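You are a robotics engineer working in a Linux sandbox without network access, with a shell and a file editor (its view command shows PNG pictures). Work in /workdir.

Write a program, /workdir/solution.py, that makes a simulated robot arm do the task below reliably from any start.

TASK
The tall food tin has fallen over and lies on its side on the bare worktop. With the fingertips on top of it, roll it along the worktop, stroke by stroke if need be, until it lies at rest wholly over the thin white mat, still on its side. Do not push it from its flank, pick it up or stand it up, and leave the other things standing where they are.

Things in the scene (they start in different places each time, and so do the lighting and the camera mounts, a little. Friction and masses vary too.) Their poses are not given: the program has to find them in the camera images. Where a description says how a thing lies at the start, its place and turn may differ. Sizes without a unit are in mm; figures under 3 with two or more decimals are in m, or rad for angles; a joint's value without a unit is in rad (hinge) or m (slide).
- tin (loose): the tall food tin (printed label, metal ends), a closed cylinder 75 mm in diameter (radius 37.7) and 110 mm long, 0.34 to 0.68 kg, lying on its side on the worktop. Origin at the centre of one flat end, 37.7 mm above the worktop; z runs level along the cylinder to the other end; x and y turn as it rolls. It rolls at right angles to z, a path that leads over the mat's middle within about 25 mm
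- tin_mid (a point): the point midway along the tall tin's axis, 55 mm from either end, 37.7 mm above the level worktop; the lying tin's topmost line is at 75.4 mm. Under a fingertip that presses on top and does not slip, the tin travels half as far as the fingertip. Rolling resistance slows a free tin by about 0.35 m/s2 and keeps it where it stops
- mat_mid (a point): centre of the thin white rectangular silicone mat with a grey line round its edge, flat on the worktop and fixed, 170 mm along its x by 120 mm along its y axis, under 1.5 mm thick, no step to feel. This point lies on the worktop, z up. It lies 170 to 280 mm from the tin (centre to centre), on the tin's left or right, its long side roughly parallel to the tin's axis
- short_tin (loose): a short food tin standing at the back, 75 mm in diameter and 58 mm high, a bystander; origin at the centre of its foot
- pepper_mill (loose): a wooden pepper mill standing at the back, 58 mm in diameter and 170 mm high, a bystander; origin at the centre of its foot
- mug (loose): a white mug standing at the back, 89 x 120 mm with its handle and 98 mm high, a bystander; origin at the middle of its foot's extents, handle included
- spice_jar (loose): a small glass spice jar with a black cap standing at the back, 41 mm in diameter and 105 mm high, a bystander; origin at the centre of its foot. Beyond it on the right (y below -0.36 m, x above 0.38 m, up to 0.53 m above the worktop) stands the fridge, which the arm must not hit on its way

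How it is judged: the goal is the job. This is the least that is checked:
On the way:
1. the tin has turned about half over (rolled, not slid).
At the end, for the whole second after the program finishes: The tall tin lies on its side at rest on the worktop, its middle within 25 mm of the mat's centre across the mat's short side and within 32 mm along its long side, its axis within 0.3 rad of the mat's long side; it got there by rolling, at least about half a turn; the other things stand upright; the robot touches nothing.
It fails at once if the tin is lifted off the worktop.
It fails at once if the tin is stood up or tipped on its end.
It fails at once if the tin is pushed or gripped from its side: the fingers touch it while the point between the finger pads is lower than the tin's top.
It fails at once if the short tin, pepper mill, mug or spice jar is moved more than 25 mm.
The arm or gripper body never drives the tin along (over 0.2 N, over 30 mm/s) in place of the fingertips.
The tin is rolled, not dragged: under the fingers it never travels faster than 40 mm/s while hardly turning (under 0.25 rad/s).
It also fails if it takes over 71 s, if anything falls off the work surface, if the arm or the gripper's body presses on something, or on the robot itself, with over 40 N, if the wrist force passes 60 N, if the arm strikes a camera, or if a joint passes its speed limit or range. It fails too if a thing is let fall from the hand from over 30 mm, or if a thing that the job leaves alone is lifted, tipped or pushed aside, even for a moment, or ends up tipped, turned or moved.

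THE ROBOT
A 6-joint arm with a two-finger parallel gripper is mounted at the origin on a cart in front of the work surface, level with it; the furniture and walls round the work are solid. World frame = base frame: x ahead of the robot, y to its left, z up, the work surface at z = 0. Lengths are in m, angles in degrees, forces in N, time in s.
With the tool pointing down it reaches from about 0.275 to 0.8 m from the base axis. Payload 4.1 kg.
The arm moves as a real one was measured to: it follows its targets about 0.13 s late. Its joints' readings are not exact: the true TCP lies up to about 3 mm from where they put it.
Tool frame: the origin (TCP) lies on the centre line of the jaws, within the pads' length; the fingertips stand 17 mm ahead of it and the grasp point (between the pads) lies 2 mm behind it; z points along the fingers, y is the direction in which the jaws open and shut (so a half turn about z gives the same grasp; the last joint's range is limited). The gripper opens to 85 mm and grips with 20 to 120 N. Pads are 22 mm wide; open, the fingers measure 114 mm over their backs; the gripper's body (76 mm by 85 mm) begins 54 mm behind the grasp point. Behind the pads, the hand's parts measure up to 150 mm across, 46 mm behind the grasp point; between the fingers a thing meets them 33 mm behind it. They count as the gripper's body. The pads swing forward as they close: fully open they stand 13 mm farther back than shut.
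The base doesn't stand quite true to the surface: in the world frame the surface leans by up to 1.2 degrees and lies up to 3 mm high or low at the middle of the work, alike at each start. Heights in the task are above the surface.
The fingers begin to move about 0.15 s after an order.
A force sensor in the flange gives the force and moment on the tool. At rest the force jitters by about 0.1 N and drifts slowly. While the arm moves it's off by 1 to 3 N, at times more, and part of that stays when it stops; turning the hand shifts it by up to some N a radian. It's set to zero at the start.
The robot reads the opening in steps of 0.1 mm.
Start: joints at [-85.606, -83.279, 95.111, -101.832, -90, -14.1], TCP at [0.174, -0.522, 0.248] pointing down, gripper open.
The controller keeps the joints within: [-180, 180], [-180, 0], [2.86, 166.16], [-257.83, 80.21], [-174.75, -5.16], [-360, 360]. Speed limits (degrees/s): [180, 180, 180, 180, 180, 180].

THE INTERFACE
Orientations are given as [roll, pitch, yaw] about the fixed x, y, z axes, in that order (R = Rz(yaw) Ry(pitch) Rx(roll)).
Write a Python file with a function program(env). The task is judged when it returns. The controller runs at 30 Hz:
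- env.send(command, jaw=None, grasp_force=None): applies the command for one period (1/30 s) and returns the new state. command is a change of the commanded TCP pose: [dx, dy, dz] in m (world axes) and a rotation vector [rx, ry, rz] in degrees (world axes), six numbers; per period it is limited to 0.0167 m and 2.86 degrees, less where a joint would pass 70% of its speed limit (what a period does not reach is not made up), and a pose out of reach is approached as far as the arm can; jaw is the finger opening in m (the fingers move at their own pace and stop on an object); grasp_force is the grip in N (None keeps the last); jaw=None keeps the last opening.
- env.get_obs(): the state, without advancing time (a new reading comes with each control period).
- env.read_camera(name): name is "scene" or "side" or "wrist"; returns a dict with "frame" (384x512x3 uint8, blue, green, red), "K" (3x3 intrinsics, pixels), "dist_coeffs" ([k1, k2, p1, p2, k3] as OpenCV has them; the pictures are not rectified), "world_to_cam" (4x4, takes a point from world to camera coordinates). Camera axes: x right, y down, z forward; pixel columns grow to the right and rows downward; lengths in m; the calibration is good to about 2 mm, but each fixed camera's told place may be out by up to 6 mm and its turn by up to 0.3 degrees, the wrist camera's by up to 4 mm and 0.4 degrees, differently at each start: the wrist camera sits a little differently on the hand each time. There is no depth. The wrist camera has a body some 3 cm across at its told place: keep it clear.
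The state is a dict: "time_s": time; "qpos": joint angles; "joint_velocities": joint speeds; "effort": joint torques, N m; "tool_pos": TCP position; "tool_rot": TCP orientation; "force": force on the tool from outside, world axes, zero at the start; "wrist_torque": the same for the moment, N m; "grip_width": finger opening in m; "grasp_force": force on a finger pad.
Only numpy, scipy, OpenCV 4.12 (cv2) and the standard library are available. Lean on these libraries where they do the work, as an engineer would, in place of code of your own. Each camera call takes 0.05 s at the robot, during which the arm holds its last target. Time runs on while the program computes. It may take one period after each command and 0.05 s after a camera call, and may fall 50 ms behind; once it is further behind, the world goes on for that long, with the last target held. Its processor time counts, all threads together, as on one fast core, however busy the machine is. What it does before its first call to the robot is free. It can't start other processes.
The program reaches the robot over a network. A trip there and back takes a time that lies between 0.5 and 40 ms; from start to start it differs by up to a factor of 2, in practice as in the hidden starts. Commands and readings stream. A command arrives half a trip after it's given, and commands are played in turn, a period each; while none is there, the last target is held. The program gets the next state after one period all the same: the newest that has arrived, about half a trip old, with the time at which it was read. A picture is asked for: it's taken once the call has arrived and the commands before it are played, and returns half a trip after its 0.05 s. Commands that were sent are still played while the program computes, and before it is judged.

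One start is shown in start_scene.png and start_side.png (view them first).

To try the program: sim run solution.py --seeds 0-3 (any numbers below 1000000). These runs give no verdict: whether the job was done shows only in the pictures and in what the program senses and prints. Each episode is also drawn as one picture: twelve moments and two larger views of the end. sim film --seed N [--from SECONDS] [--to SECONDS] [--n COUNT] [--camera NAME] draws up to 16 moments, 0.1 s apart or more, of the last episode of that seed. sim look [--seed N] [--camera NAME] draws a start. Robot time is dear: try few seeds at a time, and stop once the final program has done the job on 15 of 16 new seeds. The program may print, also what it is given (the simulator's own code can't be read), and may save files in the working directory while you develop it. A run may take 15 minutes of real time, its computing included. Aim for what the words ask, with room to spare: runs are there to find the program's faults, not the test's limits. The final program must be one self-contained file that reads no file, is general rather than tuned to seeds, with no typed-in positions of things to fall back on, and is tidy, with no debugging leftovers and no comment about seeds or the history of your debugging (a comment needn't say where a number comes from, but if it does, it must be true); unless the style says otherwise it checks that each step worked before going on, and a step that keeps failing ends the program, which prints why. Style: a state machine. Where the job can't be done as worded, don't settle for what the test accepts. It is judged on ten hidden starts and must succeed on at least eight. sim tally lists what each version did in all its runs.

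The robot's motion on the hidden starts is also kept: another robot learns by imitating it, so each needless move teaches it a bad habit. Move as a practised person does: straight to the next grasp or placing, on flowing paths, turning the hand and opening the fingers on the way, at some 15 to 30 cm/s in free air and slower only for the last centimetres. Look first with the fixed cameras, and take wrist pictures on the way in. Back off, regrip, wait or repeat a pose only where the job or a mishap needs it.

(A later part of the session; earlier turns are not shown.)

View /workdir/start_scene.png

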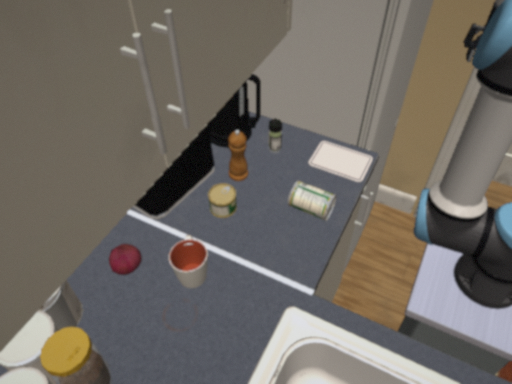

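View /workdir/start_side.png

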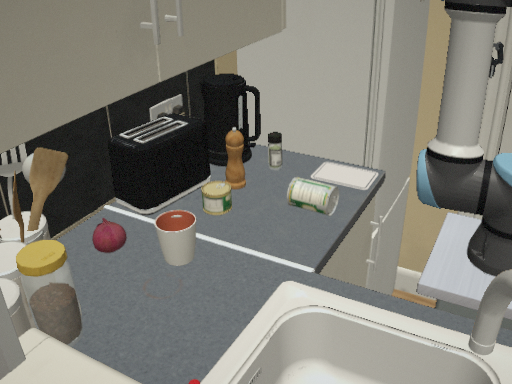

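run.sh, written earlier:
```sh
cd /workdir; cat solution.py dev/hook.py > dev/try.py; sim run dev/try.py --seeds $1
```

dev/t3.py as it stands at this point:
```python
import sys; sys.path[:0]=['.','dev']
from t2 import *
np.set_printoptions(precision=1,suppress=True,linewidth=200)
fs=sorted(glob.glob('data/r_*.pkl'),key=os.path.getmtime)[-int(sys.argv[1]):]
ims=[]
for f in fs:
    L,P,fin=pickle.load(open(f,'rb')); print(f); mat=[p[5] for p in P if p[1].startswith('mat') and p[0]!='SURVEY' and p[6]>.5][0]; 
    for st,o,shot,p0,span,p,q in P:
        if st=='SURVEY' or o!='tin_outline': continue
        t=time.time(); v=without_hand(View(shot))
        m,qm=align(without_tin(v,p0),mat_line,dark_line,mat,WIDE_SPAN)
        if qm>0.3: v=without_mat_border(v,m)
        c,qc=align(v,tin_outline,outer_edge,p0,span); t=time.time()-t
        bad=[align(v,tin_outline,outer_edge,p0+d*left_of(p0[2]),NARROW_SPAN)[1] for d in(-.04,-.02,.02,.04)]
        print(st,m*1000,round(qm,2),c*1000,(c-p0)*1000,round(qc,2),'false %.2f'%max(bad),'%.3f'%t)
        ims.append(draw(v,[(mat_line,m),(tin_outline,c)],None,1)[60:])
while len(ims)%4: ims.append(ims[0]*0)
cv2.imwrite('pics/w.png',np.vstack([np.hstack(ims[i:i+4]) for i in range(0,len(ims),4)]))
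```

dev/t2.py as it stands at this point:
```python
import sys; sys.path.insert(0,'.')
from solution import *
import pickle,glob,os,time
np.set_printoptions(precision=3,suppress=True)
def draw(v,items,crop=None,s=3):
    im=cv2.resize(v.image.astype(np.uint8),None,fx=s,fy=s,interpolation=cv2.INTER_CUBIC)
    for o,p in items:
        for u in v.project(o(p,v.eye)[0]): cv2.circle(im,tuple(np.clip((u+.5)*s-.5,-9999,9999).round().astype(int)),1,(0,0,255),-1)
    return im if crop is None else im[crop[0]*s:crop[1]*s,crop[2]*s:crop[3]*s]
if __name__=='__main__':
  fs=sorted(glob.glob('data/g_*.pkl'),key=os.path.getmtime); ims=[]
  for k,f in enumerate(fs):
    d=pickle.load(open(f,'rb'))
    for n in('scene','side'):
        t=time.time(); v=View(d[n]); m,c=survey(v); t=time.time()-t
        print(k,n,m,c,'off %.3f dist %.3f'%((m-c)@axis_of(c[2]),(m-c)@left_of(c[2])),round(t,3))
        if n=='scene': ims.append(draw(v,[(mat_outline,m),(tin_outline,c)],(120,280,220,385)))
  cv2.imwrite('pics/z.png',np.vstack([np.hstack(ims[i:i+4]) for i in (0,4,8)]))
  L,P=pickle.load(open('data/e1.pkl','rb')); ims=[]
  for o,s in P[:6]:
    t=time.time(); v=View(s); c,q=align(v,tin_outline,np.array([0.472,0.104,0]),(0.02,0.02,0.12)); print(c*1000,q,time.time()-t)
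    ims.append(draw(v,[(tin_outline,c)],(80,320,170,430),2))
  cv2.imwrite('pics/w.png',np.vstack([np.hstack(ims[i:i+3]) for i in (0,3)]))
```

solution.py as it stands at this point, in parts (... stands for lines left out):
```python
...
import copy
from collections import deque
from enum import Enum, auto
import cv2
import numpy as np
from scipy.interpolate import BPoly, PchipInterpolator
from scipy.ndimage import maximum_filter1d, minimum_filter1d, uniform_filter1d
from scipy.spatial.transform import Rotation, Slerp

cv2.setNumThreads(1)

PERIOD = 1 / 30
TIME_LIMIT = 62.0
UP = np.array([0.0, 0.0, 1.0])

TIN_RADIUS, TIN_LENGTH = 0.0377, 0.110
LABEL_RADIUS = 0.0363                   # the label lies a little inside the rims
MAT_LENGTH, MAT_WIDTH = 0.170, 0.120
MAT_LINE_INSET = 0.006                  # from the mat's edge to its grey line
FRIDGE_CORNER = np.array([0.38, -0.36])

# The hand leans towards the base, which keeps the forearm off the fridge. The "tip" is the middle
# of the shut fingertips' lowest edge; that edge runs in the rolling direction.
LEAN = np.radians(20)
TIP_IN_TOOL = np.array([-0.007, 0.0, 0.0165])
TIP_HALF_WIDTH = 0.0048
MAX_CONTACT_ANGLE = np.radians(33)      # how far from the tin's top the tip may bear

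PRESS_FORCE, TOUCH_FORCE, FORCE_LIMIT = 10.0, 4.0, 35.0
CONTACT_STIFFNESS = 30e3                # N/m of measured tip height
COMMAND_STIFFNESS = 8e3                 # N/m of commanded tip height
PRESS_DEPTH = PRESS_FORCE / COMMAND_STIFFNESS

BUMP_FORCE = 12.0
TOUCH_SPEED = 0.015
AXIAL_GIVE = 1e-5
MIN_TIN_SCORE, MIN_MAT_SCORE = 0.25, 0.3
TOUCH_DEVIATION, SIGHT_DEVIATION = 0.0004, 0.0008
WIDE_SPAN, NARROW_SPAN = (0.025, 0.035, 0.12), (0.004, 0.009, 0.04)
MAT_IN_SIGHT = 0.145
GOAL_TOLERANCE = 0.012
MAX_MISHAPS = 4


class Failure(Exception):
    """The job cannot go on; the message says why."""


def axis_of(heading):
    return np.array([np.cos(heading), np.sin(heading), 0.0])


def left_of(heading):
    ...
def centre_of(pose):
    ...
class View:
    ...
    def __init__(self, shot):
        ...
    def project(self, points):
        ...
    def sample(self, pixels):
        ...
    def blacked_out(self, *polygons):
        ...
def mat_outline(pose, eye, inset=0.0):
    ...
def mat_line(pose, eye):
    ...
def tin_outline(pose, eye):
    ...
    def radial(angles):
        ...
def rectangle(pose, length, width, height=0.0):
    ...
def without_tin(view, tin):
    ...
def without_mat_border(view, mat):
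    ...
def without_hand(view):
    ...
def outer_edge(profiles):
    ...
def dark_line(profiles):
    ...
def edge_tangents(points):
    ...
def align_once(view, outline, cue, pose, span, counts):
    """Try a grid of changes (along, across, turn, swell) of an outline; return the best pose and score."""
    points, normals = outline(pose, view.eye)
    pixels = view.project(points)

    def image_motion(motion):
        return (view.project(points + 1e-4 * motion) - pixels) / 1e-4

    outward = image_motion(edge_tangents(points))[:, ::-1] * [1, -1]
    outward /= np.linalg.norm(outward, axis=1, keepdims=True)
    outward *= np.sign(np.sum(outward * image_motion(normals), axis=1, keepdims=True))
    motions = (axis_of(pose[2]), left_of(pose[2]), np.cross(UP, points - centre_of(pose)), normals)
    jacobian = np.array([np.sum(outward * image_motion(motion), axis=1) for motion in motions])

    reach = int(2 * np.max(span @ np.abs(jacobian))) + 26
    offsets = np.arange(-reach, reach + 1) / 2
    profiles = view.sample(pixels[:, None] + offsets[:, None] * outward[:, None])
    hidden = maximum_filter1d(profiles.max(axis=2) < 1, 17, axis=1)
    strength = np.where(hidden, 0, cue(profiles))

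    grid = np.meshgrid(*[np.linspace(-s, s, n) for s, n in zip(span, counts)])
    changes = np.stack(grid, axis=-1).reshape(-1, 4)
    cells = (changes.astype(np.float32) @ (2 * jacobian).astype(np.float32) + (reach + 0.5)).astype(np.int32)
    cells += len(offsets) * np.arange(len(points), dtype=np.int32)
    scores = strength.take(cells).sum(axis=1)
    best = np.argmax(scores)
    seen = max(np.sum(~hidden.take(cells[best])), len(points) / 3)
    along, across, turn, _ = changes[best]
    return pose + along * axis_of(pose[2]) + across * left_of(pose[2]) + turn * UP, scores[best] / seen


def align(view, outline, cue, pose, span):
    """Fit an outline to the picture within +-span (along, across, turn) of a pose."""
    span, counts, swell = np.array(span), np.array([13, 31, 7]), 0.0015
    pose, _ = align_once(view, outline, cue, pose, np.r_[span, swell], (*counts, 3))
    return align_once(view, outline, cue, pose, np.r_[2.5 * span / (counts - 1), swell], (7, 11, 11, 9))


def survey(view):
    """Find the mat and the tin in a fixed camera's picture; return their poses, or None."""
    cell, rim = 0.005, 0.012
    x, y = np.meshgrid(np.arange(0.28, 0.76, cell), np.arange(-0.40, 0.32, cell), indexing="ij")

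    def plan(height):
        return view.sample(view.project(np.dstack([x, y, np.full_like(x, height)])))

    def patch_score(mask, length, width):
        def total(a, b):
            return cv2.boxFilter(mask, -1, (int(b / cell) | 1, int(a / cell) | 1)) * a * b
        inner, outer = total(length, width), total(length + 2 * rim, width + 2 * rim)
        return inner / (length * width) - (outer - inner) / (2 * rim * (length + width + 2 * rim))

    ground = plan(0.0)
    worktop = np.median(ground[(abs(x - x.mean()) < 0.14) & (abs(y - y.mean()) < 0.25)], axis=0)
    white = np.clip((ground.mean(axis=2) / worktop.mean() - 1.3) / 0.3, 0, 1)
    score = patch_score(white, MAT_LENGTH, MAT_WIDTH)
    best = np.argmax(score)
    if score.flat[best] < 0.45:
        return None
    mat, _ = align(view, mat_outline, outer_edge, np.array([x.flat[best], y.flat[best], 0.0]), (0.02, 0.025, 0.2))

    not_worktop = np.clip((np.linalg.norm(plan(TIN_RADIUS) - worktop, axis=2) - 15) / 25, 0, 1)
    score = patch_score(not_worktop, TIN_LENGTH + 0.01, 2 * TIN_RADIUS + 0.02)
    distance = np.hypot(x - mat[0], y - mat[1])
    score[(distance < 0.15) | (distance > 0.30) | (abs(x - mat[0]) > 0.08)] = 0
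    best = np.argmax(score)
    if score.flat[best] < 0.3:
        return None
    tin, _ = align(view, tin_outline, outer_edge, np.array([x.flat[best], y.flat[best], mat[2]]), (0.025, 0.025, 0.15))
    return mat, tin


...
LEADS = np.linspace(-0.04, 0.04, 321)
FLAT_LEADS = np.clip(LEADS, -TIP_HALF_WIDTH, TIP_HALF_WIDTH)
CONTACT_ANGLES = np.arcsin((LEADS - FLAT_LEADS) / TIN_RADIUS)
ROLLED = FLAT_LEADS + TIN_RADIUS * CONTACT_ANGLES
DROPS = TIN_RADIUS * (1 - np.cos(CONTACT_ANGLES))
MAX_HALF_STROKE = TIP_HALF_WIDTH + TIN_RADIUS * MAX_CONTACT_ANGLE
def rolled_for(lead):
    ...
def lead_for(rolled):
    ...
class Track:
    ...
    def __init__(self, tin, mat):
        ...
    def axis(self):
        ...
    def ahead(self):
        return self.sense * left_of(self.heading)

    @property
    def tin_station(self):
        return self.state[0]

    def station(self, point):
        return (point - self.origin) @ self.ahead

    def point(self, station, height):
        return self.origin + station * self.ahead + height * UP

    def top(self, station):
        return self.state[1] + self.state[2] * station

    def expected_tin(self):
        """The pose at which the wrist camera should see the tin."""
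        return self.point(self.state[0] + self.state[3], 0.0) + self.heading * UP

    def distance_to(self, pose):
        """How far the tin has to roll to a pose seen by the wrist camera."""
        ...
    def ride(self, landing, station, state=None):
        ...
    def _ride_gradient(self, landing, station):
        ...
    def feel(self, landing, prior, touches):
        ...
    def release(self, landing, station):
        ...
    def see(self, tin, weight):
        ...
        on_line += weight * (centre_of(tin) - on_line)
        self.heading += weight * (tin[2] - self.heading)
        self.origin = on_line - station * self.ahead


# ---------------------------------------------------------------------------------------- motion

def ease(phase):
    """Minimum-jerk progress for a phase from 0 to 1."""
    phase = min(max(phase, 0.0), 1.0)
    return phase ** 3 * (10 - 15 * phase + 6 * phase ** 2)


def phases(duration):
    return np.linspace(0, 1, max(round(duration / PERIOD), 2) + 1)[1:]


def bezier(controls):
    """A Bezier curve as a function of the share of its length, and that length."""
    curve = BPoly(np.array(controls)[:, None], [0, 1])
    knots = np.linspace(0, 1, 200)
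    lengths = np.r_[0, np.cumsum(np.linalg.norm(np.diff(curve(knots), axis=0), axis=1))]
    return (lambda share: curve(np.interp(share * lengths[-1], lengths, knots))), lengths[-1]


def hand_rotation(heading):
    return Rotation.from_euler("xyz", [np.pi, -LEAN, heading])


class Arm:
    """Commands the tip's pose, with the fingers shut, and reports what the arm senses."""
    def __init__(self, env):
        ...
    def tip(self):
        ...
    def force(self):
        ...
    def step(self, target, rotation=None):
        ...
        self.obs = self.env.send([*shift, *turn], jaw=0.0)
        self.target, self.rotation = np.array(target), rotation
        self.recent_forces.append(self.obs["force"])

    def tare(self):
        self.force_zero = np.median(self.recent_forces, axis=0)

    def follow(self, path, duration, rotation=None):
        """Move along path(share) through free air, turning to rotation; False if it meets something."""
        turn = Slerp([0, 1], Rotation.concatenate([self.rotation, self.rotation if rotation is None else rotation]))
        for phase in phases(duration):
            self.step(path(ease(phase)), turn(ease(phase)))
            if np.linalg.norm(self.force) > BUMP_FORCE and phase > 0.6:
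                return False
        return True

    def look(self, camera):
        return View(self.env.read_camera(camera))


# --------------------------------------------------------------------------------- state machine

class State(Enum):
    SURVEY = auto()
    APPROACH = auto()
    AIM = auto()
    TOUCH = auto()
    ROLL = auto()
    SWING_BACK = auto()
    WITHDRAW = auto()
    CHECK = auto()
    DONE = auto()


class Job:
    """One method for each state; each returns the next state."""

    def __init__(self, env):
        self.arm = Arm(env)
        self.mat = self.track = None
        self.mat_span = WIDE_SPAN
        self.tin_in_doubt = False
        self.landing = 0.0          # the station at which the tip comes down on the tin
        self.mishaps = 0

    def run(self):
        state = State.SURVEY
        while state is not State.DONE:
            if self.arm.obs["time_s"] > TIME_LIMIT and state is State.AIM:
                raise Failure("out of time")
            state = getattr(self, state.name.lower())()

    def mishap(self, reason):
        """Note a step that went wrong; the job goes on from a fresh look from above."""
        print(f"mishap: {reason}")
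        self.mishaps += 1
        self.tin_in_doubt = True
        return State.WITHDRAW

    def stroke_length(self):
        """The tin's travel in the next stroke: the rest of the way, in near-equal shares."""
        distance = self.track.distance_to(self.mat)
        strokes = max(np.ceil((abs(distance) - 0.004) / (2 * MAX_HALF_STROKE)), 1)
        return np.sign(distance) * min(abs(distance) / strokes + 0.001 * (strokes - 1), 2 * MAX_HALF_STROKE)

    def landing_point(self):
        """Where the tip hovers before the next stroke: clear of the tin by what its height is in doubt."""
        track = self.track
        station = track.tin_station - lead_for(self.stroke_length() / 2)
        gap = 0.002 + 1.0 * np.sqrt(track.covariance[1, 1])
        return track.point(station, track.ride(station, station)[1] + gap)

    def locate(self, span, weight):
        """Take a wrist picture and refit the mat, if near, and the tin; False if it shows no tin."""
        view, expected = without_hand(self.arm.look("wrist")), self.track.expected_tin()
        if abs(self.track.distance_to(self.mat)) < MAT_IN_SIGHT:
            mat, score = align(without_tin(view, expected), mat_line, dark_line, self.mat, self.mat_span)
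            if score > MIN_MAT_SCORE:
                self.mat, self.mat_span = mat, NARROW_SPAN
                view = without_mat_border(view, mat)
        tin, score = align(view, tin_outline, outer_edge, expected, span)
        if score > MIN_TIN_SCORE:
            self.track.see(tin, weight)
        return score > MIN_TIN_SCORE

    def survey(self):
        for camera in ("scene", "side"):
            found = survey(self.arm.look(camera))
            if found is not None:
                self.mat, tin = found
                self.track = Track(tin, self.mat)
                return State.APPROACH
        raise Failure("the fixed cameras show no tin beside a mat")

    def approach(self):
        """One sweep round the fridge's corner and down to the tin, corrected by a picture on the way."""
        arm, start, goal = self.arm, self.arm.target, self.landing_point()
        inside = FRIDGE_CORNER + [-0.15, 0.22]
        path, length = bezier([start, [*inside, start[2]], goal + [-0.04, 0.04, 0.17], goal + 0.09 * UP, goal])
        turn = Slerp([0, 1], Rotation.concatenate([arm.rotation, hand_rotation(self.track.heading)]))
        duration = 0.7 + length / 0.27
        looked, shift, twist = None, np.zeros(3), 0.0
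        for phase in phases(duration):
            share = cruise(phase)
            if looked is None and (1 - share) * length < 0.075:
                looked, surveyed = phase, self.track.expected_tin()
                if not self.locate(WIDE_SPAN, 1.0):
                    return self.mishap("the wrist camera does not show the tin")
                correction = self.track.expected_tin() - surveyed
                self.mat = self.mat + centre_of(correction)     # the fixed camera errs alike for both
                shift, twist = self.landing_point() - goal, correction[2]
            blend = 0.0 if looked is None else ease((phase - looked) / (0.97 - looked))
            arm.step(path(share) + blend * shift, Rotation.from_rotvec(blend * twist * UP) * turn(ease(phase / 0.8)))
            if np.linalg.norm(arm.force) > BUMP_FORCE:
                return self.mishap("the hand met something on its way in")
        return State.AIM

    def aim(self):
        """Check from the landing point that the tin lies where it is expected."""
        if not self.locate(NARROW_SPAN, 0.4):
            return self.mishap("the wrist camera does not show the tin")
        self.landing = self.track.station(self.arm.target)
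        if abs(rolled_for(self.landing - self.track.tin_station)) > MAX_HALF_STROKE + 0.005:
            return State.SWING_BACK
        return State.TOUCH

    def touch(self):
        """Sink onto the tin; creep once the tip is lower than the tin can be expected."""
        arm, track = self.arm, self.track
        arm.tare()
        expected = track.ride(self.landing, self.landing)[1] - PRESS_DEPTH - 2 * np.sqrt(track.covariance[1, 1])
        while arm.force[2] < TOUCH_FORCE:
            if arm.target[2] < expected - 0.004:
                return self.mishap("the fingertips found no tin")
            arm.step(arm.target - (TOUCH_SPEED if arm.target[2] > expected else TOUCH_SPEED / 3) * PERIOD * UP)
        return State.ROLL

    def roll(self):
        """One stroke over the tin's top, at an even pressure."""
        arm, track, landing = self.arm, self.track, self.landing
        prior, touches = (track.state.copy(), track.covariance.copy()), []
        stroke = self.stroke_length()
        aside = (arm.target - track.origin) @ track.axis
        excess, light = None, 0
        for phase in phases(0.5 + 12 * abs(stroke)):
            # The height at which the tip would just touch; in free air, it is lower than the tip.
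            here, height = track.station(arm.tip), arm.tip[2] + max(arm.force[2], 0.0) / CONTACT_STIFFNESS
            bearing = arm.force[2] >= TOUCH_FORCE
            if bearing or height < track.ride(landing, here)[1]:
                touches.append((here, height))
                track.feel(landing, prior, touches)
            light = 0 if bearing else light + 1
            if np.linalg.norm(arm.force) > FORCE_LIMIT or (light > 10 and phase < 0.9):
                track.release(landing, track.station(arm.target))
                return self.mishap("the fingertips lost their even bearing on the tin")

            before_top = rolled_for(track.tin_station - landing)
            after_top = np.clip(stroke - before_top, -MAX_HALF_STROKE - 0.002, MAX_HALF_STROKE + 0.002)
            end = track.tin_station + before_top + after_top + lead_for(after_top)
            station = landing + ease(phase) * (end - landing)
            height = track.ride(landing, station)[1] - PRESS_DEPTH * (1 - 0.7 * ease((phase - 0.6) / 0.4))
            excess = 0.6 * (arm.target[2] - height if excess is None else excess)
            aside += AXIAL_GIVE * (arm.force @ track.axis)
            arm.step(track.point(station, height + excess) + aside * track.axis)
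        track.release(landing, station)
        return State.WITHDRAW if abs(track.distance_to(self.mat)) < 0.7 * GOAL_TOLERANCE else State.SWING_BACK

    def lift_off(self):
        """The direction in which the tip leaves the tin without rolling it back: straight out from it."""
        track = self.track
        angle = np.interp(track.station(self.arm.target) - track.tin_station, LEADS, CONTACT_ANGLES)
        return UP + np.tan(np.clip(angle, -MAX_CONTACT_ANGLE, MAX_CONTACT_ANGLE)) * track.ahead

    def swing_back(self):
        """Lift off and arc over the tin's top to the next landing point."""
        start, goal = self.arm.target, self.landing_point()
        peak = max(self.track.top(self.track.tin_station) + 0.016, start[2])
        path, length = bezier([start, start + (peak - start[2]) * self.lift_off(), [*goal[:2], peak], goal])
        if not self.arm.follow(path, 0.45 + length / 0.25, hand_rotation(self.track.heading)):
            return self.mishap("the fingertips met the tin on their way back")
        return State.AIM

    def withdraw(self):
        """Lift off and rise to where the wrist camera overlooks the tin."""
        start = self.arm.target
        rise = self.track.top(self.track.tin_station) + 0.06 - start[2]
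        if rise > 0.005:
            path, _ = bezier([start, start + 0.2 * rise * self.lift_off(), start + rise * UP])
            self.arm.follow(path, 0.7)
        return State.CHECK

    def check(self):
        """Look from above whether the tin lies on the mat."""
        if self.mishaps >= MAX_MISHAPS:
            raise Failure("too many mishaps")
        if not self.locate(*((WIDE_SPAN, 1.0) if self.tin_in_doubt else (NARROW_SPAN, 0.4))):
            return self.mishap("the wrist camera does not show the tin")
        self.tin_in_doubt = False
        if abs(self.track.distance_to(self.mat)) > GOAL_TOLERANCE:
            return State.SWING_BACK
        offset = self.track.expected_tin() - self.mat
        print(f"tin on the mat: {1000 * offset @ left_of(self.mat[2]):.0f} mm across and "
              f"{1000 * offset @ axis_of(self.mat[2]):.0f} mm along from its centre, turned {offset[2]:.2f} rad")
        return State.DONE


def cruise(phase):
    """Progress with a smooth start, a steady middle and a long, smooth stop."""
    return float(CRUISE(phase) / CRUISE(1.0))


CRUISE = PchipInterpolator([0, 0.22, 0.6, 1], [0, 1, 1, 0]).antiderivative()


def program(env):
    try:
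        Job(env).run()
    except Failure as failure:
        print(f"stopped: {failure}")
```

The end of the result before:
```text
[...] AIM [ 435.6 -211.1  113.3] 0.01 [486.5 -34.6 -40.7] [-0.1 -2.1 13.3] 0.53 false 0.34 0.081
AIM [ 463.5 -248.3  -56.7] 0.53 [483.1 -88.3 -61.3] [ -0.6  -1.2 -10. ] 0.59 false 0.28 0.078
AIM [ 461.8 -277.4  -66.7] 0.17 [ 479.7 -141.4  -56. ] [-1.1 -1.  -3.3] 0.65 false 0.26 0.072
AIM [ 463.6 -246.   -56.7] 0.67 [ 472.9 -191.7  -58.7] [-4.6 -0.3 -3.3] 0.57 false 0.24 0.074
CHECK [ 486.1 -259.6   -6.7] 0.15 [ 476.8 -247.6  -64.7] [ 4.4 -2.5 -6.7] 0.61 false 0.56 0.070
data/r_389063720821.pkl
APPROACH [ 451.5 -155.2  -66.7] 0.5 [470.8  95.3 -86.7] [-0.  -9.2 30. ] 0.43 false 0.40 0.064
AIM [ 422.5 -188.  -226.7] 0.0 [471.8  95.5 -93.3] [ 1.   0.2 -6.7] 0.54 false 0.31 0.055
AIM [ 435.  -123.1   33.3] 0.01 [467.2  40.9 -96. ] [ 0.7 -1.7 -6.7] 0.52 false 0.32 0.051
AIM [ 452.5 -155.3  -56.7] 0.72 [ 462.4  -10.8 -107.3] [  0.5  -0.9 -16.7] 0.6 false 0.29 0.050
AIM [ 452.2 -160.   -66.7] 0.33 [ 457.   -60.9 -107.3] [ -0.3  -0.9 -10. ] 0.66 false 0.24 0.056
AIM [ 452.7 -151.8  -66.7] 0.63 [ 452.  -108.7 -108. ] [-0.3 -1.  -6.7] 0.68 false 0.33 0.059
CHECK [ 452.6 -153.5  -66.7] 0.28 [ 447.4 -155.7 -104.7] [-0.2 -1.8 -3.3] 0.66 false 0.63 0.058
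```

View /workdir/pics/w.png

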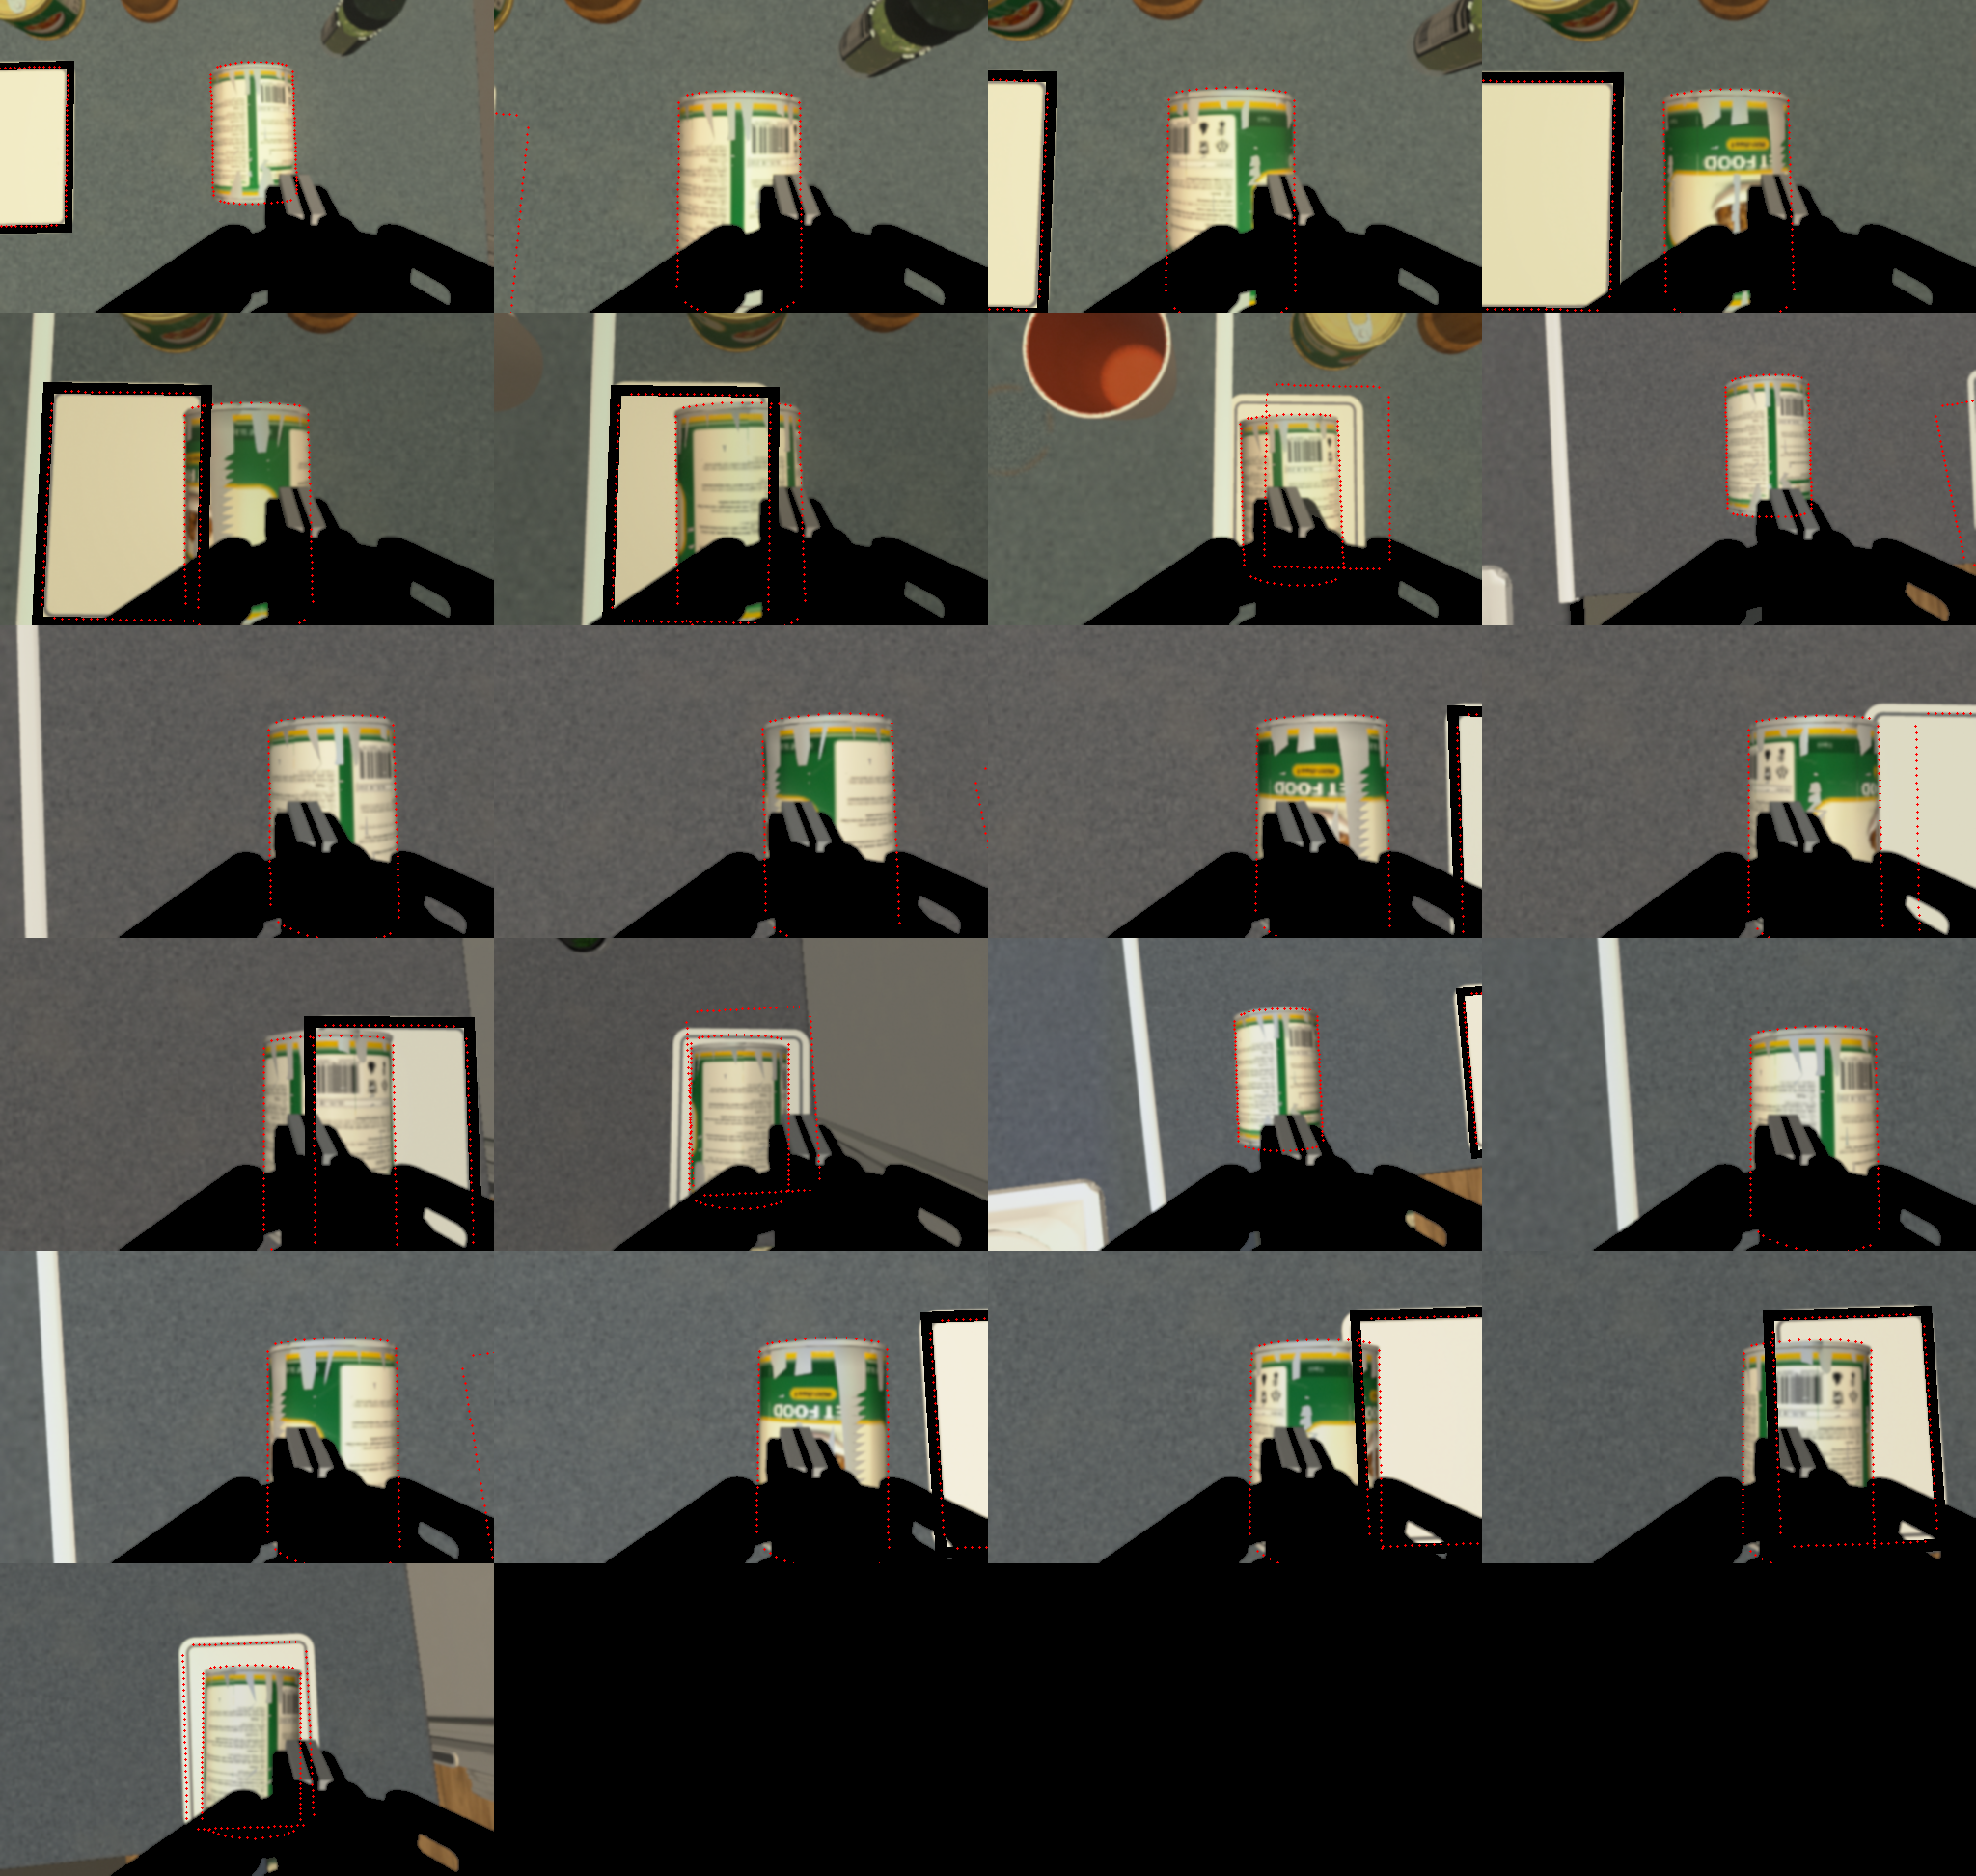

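```bash
cd /workdir; python3 - <<'E'
exec(open('dev/ed.py').read())
between("PERIOD = 1 / 30","class Failure",'''PERIOD = 1 / 30
UP = np.array([0.0, 0.0, 1.0])

TIN_RADIUS, TIN_LENGTH = 0.0377, 0.110
LABEL_RADIUS = 0.0363                   # the label lies a little inside the rims
MAT_LENGTH, MAT_WIDTH = 0.170, 0.120
MAT_LINE_INSET = 0.006                  # from the mat's edge to its grey line
FRIDGE_CORNER = np.array([0.38, -0.36])

# The hand leans towards the base, which keeps the forearm off the fridge. The "tip" is the middle
# of the shut fingertips' lowest edge; that edge runs in the rolling direction.
LEAN = np.radians(20)
TIP_IN_TOOL = np.array([-0.007, 0.0, 0.0165])
TIP_HALF_WIDTH = 0.0048
MAX_CONTACT_ANGLE = np.radians(33)      # how far from the tin's top a stroke begins and ends

TOUCH_FORCE = 4.0                       # the tip bears on the tin
BUMP_FORCE = 18.0                       # the hand has met something in what should be free air
STROKE_FORCE_LIMIT = 35.0
TOUCH_SPEED = 0.015
PRESS_DEPTH = 0.00125                   # the tip is commanded this far into the tin: some 10 N
CONTACT_STIFFNESS = 30e3                # N/m of measured tip height
AXIAL_GIVE = 1e-5                       # m per N and period: the tip yields along the tin's axis
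TOUCH_DEVIATION, SIGHT_DEVIATION = 0.0004, 0.0008

WIDE_SPAN, NARROW_SPAN = (0.025, 0.035, 0.12), (0.004, 0.009, 0.04)     # along, across, turn
MIN_TIN_SCORE, MIN_MAT_SCORE = 0.33, 0.45
MAT_IN_SIGHT = 0.2                      # from the tin; farther off, the wrist camera misses it

GOAL_TOLERANCE = 0.012
MAX_MISHAPS = 5
TIME_LIMIT = 62.0


''')
between("def phases","def bezier",'''def cruise(phase):
    """Progress with a smooth start, a steady middle and a long, smooth stop."""
    return float(CRUISE(phase) / CRUISE(1.0))


def phases(duration):
    return np.linspace(0, 1, max(round(duration / PERIOD), 2) + 1)[1:]


''')
rep("def ease(phase)","CRUISE = PchipInterpolator([0, 0.22, 0.6, 1], [0, 1, 1, 0]).antiderivative()\n\n\ndef ease(phase)")
between("    def follow(self","    def look(self",'''    def turn_to(self, heading):
        """The hand's rotation on its way from now to the leaning pose over a tin of that heading."""
        goal = Rotation.from_euler("xyz", [np.pi, -LEAN, heading])
        return Slerp([0, 1], Rotation.concatenate([self.rotation, goal]))

    def follow(self, path, duration, heading):
        """Move along path(share), away from the tin and through free air; False if it meets something."""
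        turn = self.turn_to(heading)
        for phase in phases(duration):
            self.step(path(ease(phase)), turn(ease(phase)))
            if phase > 0.6 and np.linalg.norm(self.force) > BUMP_FORCE:
                return False
        return True

''')
between("def hand_rotation","class Arm","")
i=s.index("class Job:")
s=s[:i]+'''class Job:
    """One method for each state, which returns the next state, and their helpers."""

    def __init__(self, env):
        self.arm = Arm(env)
        self.mat = self.track = None
        self.mat_span = WIDE_SPAN
        self.tin_in_doubt = False
        self.landing = 0.0          # the station at which the tip comes down on the tin
        self.mishaps = []

    def run(self):
        state = State.SURVEY
        while state is not State.DONE:
            if state in (State.AIM, State.CHECK):       # here the hand is clear of the tin
                if len(self.mishaps) >= MAX_MISHAPS:
                    raise Failure(f"too many mishaps, the last: {self.mishaps[-1]}")
                if self.arm.obs["time_s"] > TIME_LIMIT:
                    raise Failure("out of time")
            state = getattr(self, state.name.lower())()

    # Helpers

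    def mishap(self, reason, then=State.WITHDRAW):
        """Note a step that went wrong; as a rule the job goes on with a wide look from above."""
        print(f"mishap: {reason}")
        self.mishaps.append(reason)
        self.tin_in_doubt = then is State.WITHDRAW
        return then

    def stroke_length(self):
        """The tin's travel in the next stroke: the rest of the way in as few, near-equal shares as will do."""
        distance = self.track.distance_to(self.mat)
        strokes = max(np.ceil((abs(distance) - 0.004) / (2 * MAX_HALF_STROKE)), 1)
        return np.sign(distance) * min(abs(distance) / strokes + 0.001 * (strokes - 1), 2 * MAX_HALF_STROKE)

    def landing_point(self):
        """Where the next stroke's touch begins: the higher, the less the tin's height is known."""
        track = self.track
        station = track.tin_station - lead_for(self.stroke_length() / 2)
        return track.point(station, track.ride(station, station)[1] + 0.002 + track.height_deviation)

    def lift_off(self):
        """The direction in which the tip leaves the tin without rolling it back: straight out from it."""
        track = self.track
        angle = np.interp(track.station(self.arm.target) - track.tin_station, LEADS, CONTACT_ANGLES)
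        return UP + np.tan(np.clip(angle, -MAX_CONTACT_ANGLE, MAX_CONTACT_ANGLE)) * track.ahead

    def find_mat(self, view):
        """Refit the mat in a wrist picture, if enough of its grey line shows."""
        if abs(self.track.distance_to(self.mat)) < MAT_IN_SIGHT:
            view = without_tin(view, self.track.expected_tin())
            mat, score = align(view, mat_line, dark_line, self.mat, self.mat_span)
            if score > MIN_MAT_SCORE:
                self.mat, self.mat_span = mat, NARROW_SPAN

    def find_tin(self, view, wide):
        """Refit the tin in a wrist picture; False if the picture does not show it."""
        tin, score = align(without_mat_border(view, self.mat), tin_outline, outer_edge,
                           self.track.expected_tin(), WIDE_SPAN if wide else NARROW_SPAN)
        if score > MIN_TIN_SCORE:
            self.track.see(tin, weight=1.0 if wide else 0.3)
        return score > MIN_TIN_SCORE

    # States

    def survey(self):
        """Find the tin and the mat with a fixed camera."""
        for camera in ("scene", "side"):
            found = find_mat_and_tin(self.arm.look(camera))
            if found is not None:
                self.mat, tin = found
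                self.track = Track(tin, self.mat)
                return State.APPROACH
        raise Failure("the fixed cameras show no tin beside a mat")

    def approach(self):
        """One sweep round the fridge's corner and down to the tin, corrected by a picture on the way."""
        arm, track = self.arm, self.track
        start, goal = arm.target, self.landing_point()
        inside = np.r_[FRIDGE_CORNER + [-0.15, 0.22], start[2]]
        path, length = bezier([start, inside, goal + [-0.04, 0.04, 0.17], goal + 0.09 * UP, goal])
        turn = arm.turn_to(track.heading)
        looked, shift, twist = None, np.zeros(3), 0.0
        for phase in phases(0.7 + length / 0.27):
            share = cruise(phase)
            if looked is None and (1 - share) * length < 0.075:
                looked, surveyed = phase, track.expected_tin()
                if not self.find_tin(without_hand(arm.look("wrist")), wide=True):
                    return self.mishap("the wrist camera does not show the tin")
                correction = track.expected_tin() - surveyed
                self.mat = self.mat + centre_of(correction)     # the fixed camera errs alike for both
                shift, twist = self.landing_point() - goal, correction[2]
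            blend = 0.0 if looked is None else ease((phase - looked) / (0.97 - looked))
            arm.step(path(share) + blend * shift, Rotation.from_rotvec(blend * twist * UP) * turn(ease(phase / 0.8)))
            if np.linalg.norm(arm.force) > BUMP_FORCE:
                return self.mishap("the hand met something on its way in")
        return State.AIM

    def aim(self):
        """Check from the landing point that the tin lies where it is expected."""
        view = without_hand(self.arm.look("wrist"))
        self.find_mat(view)
        if not self.find_tin(view, wide=False):
            return self.mishap("the wrist camera does not show the tin")
        self.landing = self.track.station(self.arm.target)
        if abs(rolled_for(self.landing - self.track.tin_station)) > MAX_HALF_STROKE + 0.006:
            return self.mishap("the tin has rolled out from under the fingertips", then=State.SWING_BACK)
        return State.TOUCH

    def touch(self):
        """Sink onto the tin; creep once the tip is lower than the tin is expected."""
        arm, track = self.arm, self.track
        arm.tare()
        expected = track.ride(self.landing, self.landing)[1] - PRESS_DEPTH - 1.7 * track.height_deviation
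        while arm.force[2] < TOUCH_FORCE:
            if arm.target[2] < expected - 0.004:
                return self.mishap("the fingertips found no tin")
            speed = TOUCH_SPEED if arm.target[2] > expected else TOUCH_SPEED / 2
            arm.step(arm.target - speed * PERIOD * UP)
        return State.ROLL

    def roll(self):
        """One stroke over the tin's top; the pressure eases towards its end."""
        arm, track, landing = self.arm, self.track, self.landing
        prior, touches = (track.state.copy(), track.covariance.copy()), []
        stroke = self.stroke_length()
        aside = (arm.target - track.origin) @ track.axis
        excess, light_periods = None, 0
        for phase in phases(0.5 + 12 * abs(stroke)):
            # The height at which the tip would just touch; in free air it is somewhere lower.
            here, felt = track.station(arm.tip), arm.tip[2] + max(arm.force[2], 0.0) / CONTACT_STIFFNESS
            bearing = arm.force[2] >= TOUCH_FORCE
            if bearing or felt < track.ride(landing, here)[1]:
                touches.append((here, felt))
                track.feel(landing, prior, touches)
            light_periods = 0 if bearing else light_periods + 1
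            if np.linalg.norm(arm.force) > STROKE_FORCE_LIMIT or (light_periods > 10 and phase < 0.9):
                track.release(landing, track.station(arm.target))
                return self.mishap("the fingertips lost their even bearing on the tin")

            before_top = rolled_for(track.tin_station - landing)
            after_top = np.clip(stroke - before_top, -MAX_HALF_STROKE - 0.002, MAX_HALF_STROKE + 0.002)
            end = track.tin_station + before_top + after_top + lead_for(after_top)
            station = landing + ease(phase) * (end - landing)
            height = track.ride(landing, station)[1] - PRESS_DEPTH * (1 - 0.7 * ease((phase - 0.6) / 0.4))
            excess = 0.6 * (arm.target[2] - height if excess is None else excess)   # left by the touch; it fades
            aside += AXIAL_GIVE * (arm.force @ track.axis)
            arm.step(track.point(station, height + excess) + aside * track.axis)
        track.release(landing, track.station(arm.target))
        arrived = abs(track.distance_to(self.mat)) < 0.7 * GOAL_TOLERANCE
        return State.WITHDRAW if arrived else State.SWING_BACK

    def swing_back(self):
        """Lift off and arc over the tin's top to the next landing point."""
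        start, goal = self.arm.target, self.landing_point()
        peak = max(self.track.top + 0.016, start[2])
        path, length = bezier([start, start + (peak - start[2]) * self.lift_off(), [*goal[:2], peak], goal])
        if not self.arm.follow(path, 0.45 + length / 0.25, self.track.heading):
            return self.mishap("the fingertips met the tin on their way back")
        return State.AIM

    def withdraw(self):
        """Lift off and rise to where the wrist camera overlooks the tin, higher after each mishap."""
        start = self.arm.target
        rise = max(self.track.top + 0.06 + 0.015 * len(self.mishaps) - start[2], 0.01)
        path, _ = bezier([start, start + 0.2 * rise * self.lift_off(), start + rise * UP])
        if not self.arm.follow(path, 0.7, self.track.heading):
            raise Failure("the hand met something as it rose")
        return State.CHECK

    def check(self):
        """Look from above whether the tin lies wholly over the mat."""
        view = without_hand(self.arm.look("wrist"))
        self.find_mat(view)
        if not self.find_tin(view, wide=self.tin_in_doubt):
            return self.mishap("the wrist camera does not show the tin")
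        if abs(self.track.distance_to(self.mat)) > GOAL_TOLERANCE:
            if not self.tin_in_doubt:
                return self.mishap("the tin stopped off the mat's middle", then=State.SWING_BACK)
            self.tin_in_doubt = False
            return State.SWING_BACK

        tin = self.track.expected_tin()
        mat_axes = np.array([axis_of(self.mat[2]), left_of(self.mat[2])]).T
        along, across = 1000 * (tin - self.mat) @ mat_axes
        place = f"{along:.0f} mm along and {across:.0f} mm across from the mat's centre"
        corners = (rectangle(tin, TIN_LENGTH, 2 * TIN_RADIUS) - centre_of(self.mat)) @ mat_axes
        if np.any(np.abs(corners) > [MAT_LENGTH / 2, MAT_WIDTH / 2]):
            raise Failure(f"the tin's path leaves it over the mat's edge, {place}")
        print(f"done: the tin lies {place}, turned {tin[2] - self.mat[2]:.2f} rad")
        return State.DONE


def program(env):
    try:
        Job(env).run()
    except Failure as failure:
        print(f"stopped: {failure}")
'''
rep("def survey(view)","def find_mat_and_tin(view)")
rep('''    def top(self, station):
        return self.state[1] + self.state[2] * station

''','')
rep('''    def station(self, point):''','''    @property
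    def top(self):
        return self.state[1] + self.state[2] * self.state[0]

    @property
    def height_deviation(self):
        return np.sqrt(self.covariance[1, 1])

    def station(self, point):''')
save()
E
sed -i 's/m,c=survey(v)/m,c=find_mat_and_tin(v)/' dev/t2.py
cat > dev/summ.py <<'E'
import sys; sys.path[:0]=['.','dev']
from t2 import *
import itertools,kin
fs=sorted(glob.glob('data/r_*.pkl'),key=os.path.getmtime)[-int(sys.argv[1]):]
ims=[]
for f in fs:
    L,P,fin=pickle.load(open(f,'rb'))
    G=[(st,np.array([l[1] for l in g])) for st,g in itertools.groupby(L,key=lambda l:l[0])]
    R=[A for st,A in G if st=='ROLL']; A=np.array([l[1] for l in L])
    cl=[kin.clear(np.radians(q)) for q in A[::3,16:22]]
    tins=[p for p in P if p[1]=='tin_outline' and p[0]!='SURVEY']
    print(f[7:19],'tin',(tins[0][5][:2]*1000).round(),'->',(tins[-1][5][:2]*1000).round(),'n',len(R),'Fz %.0f..%.0f'%(min(a[:,9].min() for a in R),max(a[:,9].max() for a in R)),'air %.0f'%np.linalg.norm(G[0][1][:,7:10],axis=1).max(),
      'touch',' '.join('%.1f'%(len(a)/30) for st,a in G if st=='TOUCH'),'score %.2f'%min(p[6] for p in tins),'surprise',' '.join('%.0f'%(1000*(p[5]-p[3])[1]) for p in tins),
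      'mat',' '.join('%.0f'%(1000*p[5][1]) for p in P if p[1]=='mat_line' and p[6]>.45),'bias %.1f'%(1000*A[-1,13]),'low %.1f'%(1000*min((a[:,6]-a[:,11]-a[:,12]*a[:,10]).min() for a in R)),'fridge',min(min(c.values()) for c in cl))
    v=View(fin['wrist']); m=[p[5] for p in P if p[1].startswith('mat') and p[6]>.45][-1]
    im=np.hstack([draw(v,[(tin_outline,tins[-1][5]),(mat_line,m)],(90,346,140,400),1),cv2.resize(fin['side']['frame'][110:280,180:400],(252,256))])
    cv2.putText(im,f[13:19],(5,15),0,.5,(255,255,255)); ims.append(im)
while len(ims)%4: ims.append(ims[0]*0)
cv2.imwrite('pics/w.png',np.vstack([np.hstack(ims[i:i+4]) for i in range(0,len(ims),4)]))
E
bash dev/run.sh 4,6,10,11 || true; python3 dev/summ.py 4
```

View /workdir/pics/w.png

```text
seed 4: ran (14.4 s)
  peaks (forces smoothed over 0.04 s; joint_speed as a share of its limit): {'wrist_N': 22.77, 'joint_speed': 0.35}
  printed:
    done: the tin lies 0 mm along and -2 mm across from the mat's centre, turned -0.04 rad
    log 640087629035
seed 6: ran (15.42 s)
  peaks (forces smoothed over 0.04 s; joint_speed as a share of its limit): {'wrist_N': 25.74, 'joint_speed': 0.27}
  printed:
    done: the tin lies 5 mm along and 3 mm across from the mat's centre, turned 0.01 rad
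    log 642229650183
seed 10: ran (14.16 s)
  peaks (forces smoothed over 0.04 s; joint_speed as a share of its limit): {'wrist_N': 22.62, 'joint_speed': 0.25}
  printed:
    done: the tin lies 8 mm along and -1 mm across from the mat's centre, turned -0.00 rad
    log 642115575918
seed 11: ran (18.31 s)
  peaks (forces smoothed over 0.04 s; joint_speed as a share of its limit): {'wrist_N': 21.18, 'joint_speed': 0.36}
  printed:
    done: the tin lies -22 mm along and -1 mm across from the mat's centre, turned -0.05 rad
    log 654367924240
seed 4 drawn, picture: /workdir/pics/film_23_4.png
seed 6 drawn, picture: /workdir/pics/film_23_6.png
seed 10 drawn, picture: /workdir/pics/film_23_10.png
seed 11 drawn, picture: /workdir/pics/film_23_11.png
4 run
640087629035 tin [455.  68.] -> [ 438. -142.] n 4 Fz 6..23 air 5 touch 0.7 0.3 0.3 0.3 score 0.57 surprise 3 1 -0 -1 -1 -2 mat -143 -140 bias -1.1 low -7.4 fridge 78
642229650183 tin [440. -91.] -> [435. 126.] n 5 Fz 3..25 air 6 touch 0.8 0.4 0.3 0.3 0.3 score 0.53 surprise -4 -0 2 -0 3 -0 3 mat 127 126 125 123 bias -0.6 low -7.9 fridge 73
642115575918 tin [556. -60.] -> [ 551. -240.] n 4 Fz 5..22 air 4 touch 0.9 0.4 0.4 0.3 score 0.48 surprise -2 0 -0 -1 -1 -1 mat -241 -238 bias -3.8 low -6.2 fridge 20
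654367924240 tin [442.  80.] -> [ 412. -195.] n 6 Fz 5..20 air 4 touch 0.7 0.4 0.3 0.3 0.3 0.3 score 0.48 surprise 4 -0 -1 -0 -1 -1 -1 -2 mat -193 -195 bias -0.5 low -6.4 fridge 70
```

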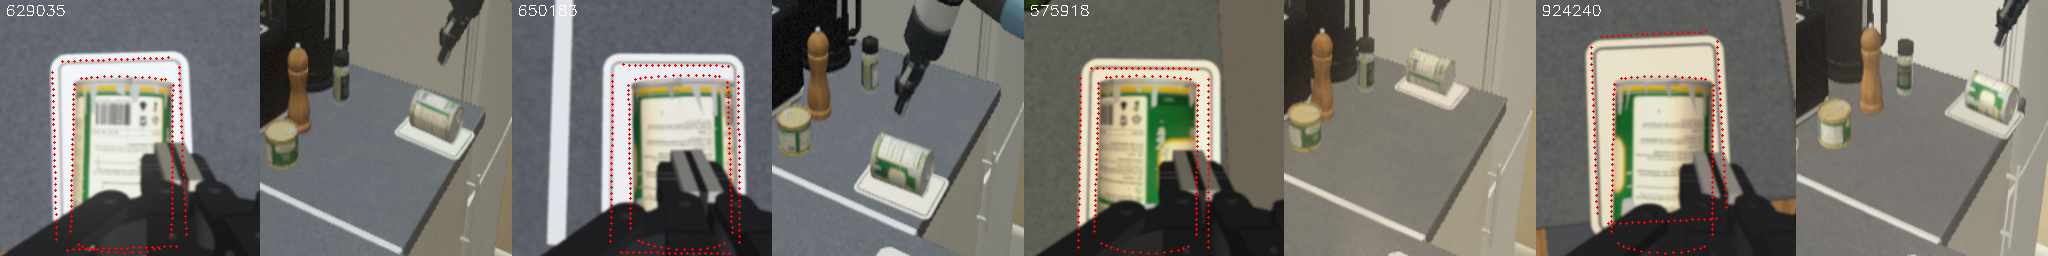

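```bash
cd /workdir; python3 - <<'E'
exec(open('dev/ed.py').read())
rep("    scores = strength.take(cells).sum(axis=1)\n    best = np.argmax(scores)\n","    scores = strength.take(cells).sum(axis=1)\n    best = np.argmax(scores - 0.4 * np.sum((changes / span) ** 2, axis=1))     # in doubt, change little\n")
rep("self.mat, self.mat_span = mat, NARROW_SPAN","self.mat, self.mat_span = mat, LENGTHWISE_SPAN")
rep("WIDE_SPAN, NARROW_SPAN = (0.025, 0.035, 0.12), (0.004, 0.009, 0.04)     # along, across, turn\n","""# Search ranges of the wrist camera's fits: along, across, turn.
WIDE_SPAN = (0.025, 0.035, 0.12)
NARROW_SPAN = (0.004, 0.009, 0.04)
LENGTHWISE_SPAN = (0.018, 0.009, 0.04)  # for the mat, of which a first sight may show only a long side
""")
save()
E
cat > dev/t4.py <<'E'
import sys; sys.path[:0]=['.','dev']
from t2 import *
np.set_printoptions(precision=1,suppress=True,linewidth=200)
for f in sorted(glob.glob('data/r_*.pkl'),key=os.path.getmtime)[-int(sys.argv[1]):]:
    L,P,fin=pickle.load(open(f,'rb')); mat=None; sp=WIDE_SPAN; print(f)
    print(' survey',np.array(find_mat_and_tin(View(P[0][2]))).ravel()*1000, P[0][5]*1000,P[1][5]*1000)
    for a,b in zip(P,P[1:]):
        if a[1]!='mat_line': continue
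        mat=a[3] if mat is None else mat
        v=without_hand(View(a[2])); m,q=align(without_tin(v,b[3]),mat_line,dark_line,mat,sp)
        if q>.45: mat,sp=m,LENGTHWISE_SPAN
        c,qc=align(without_mat_border(v,mat),tin_outline,outer_edge,b[3],NARROW_SPAN)
        print('  ',m*1000,round(q,2),'old',a[5]*1000,round(a[6],2),'| tin',c*1000,round(qc,2),b[5]*1000)
E
OMP_NUM_THREADS=1 python3 dev/t4.py 4
```

```text
data/r_640087629035.pkl
 survey [ 435.  -146.7  -66.7  448.6   65.1  -66.7] [ 435.  -147.1  -66.7] [448.6  65.1 -66.7]
   [ 438.8 -142.1  -46.7] 0.56 old [ 437.  -143.1  -46.7] 0.56 | tin [450.6  14.9 -85.3] 0.61 [450.6  14.9 -85.3]
   [ 437.5 -142.   -60. ] 0.3 old [ 434.9 -152.8  -60. ] 0.28 | tin [446.9 -39.5 -90.3] 0.64 [446.9 -39.5 -90.3]
   [ 437.2 -139.2  -50. ] 0.61 old [ 438.1 -140.3  -50. ] 0.63 | tin [442.5 -93.5 -95.3] 0.62 [442.5 -93.5 -95.3]
   [ 447.6 -135.3  -66.7] 0.03 old [ 433.5 -133.8  -53.3] 0.03 | tin [ 438.  -142.2 -100.3] 0.65 [ 437.7 -142.5 -100.3]
data/r_642229650183.pkl
 survey [441.9 126.7  16.7 448.  -87.1  41.7] [441.9 126.7  16.7] [448.  -87.1  16.7]
   [431.2 127.1  16.7] 0.73 old [431.2 127.1  16.7] 0.73 | tin [438.7 -35.9  25.3] 0.55 [438.7 -35.9  25.3]
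   [431.2 126.3  16.7] 0.74 old [431.2 126.3  16.7] 0.74 | tin [437.2   7.9  34. ] 0.53 [437.2   7.9  34. ]
   [431.2 125.4  20. ] 0.72 old [431.5 125.4  20. ] 0.73 | tin [437.3  52.9  38. ] 0.65 [437.3  53.1  31.3]
   [431.2 124.2  20. ] 0.73 old [429.6 122.8  20. ] 0.72 | tin [434.5  88.8  40. ] 0.65 [434.5  88.8  40. ]
   [443.2 123.4  26.7] 0.35 old [430.3 121.7  23.3] 0.37 | tin [435.3 125.9  44. ] 0.57 [435.3 125.9  44. ]
data/r_642115575918.pkl
 survey [ 543.6 -239.9  -66.7  554.4  -58.5  -41.7] [ 543.6 -239.5  -66.7] [554.4 -58.5 -41.7]
   [ 544.3 -229.6  -46.7] 0.04 old [ 515.9 -227.7  -46.7] 0.03 | tin [556.2 -60.  -18.3] 0.56 [555.9 -59.9 -25. ]
   [ 545.3 -241.3  -46.7] 0.71 old [ 545.3 -241.3  -46.7] 0.71 | tin [ 554.7 -109.   -29.3] 0.53 [ 554.7 -109.   -22.7]
   [ 544.1 -241.2  -56.7] 0.35 old [ 541.8 -250.9  -50. ] 0.33 | tin [ 553.9 -156.2  -39.3] 0.61 [ 553.9 -156.2  -39.3]
   [ 544.1 -239.6  -46.7] 0.59 old [ 542.9 -238.5  -40. ] 0.59 | tin [ 552.6 -200.8  -54.3] 0.5 [ 552.6 -201.   -47.7]
   [ 555.7 -249.5  -73.3] 0.06 old [ 537.6 -248.   -73.3] 0.06 | tin [ 551.  -240.2  -57. ] 0.66 [ 551.  -240.2  -57. ]
data/r_654367924240.pkl
 survey [ 426.4 -193.4  -66.7  438.4   76.9 -116.7] [ 426.4 -193.8  -66.7] [ 439.    75.8 -116.7]
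   [ 433.2 -193.3  -76.7] 0.48 old [ 433.2 -193.3  -76.7] 0.48 | tin [ 431.2  -19.  -107.3] 0.62 [ 431.2  -19.  -107.3]
   [ 424.3 -192.6  -63.3] 0.68 old [ 434.2 -194.6  -66.7] 0.5 | tin [ 426.2  -66.1 -109.3] 0.57 [ 426.2  -66.1 -109.3]
   [ 424.6 -188.   -73.3] 0.6 old [ 436.2 -188.7  -83.3] 0.22 | tin [ 421.1 -111.5 -118. ] 0.67 [ 421.3 -111.6 -118. ]
   [ 423.2 -188.8  -66.7] 0.68 old [ 435.7 -189.3  -66.7] 0.37 | tin [ 416.9 -153.8 -122. ] 0.65 [ 416.9 -153.8 -122. ]
   [ 424.7 -193.1  -80. ] 0.38 old [ 436.8 -194.8  -66.7] 0.1 | tin [ 413.1 -194.  -122.7] 0.59 [ 412.  -194.5 -126. ]
```

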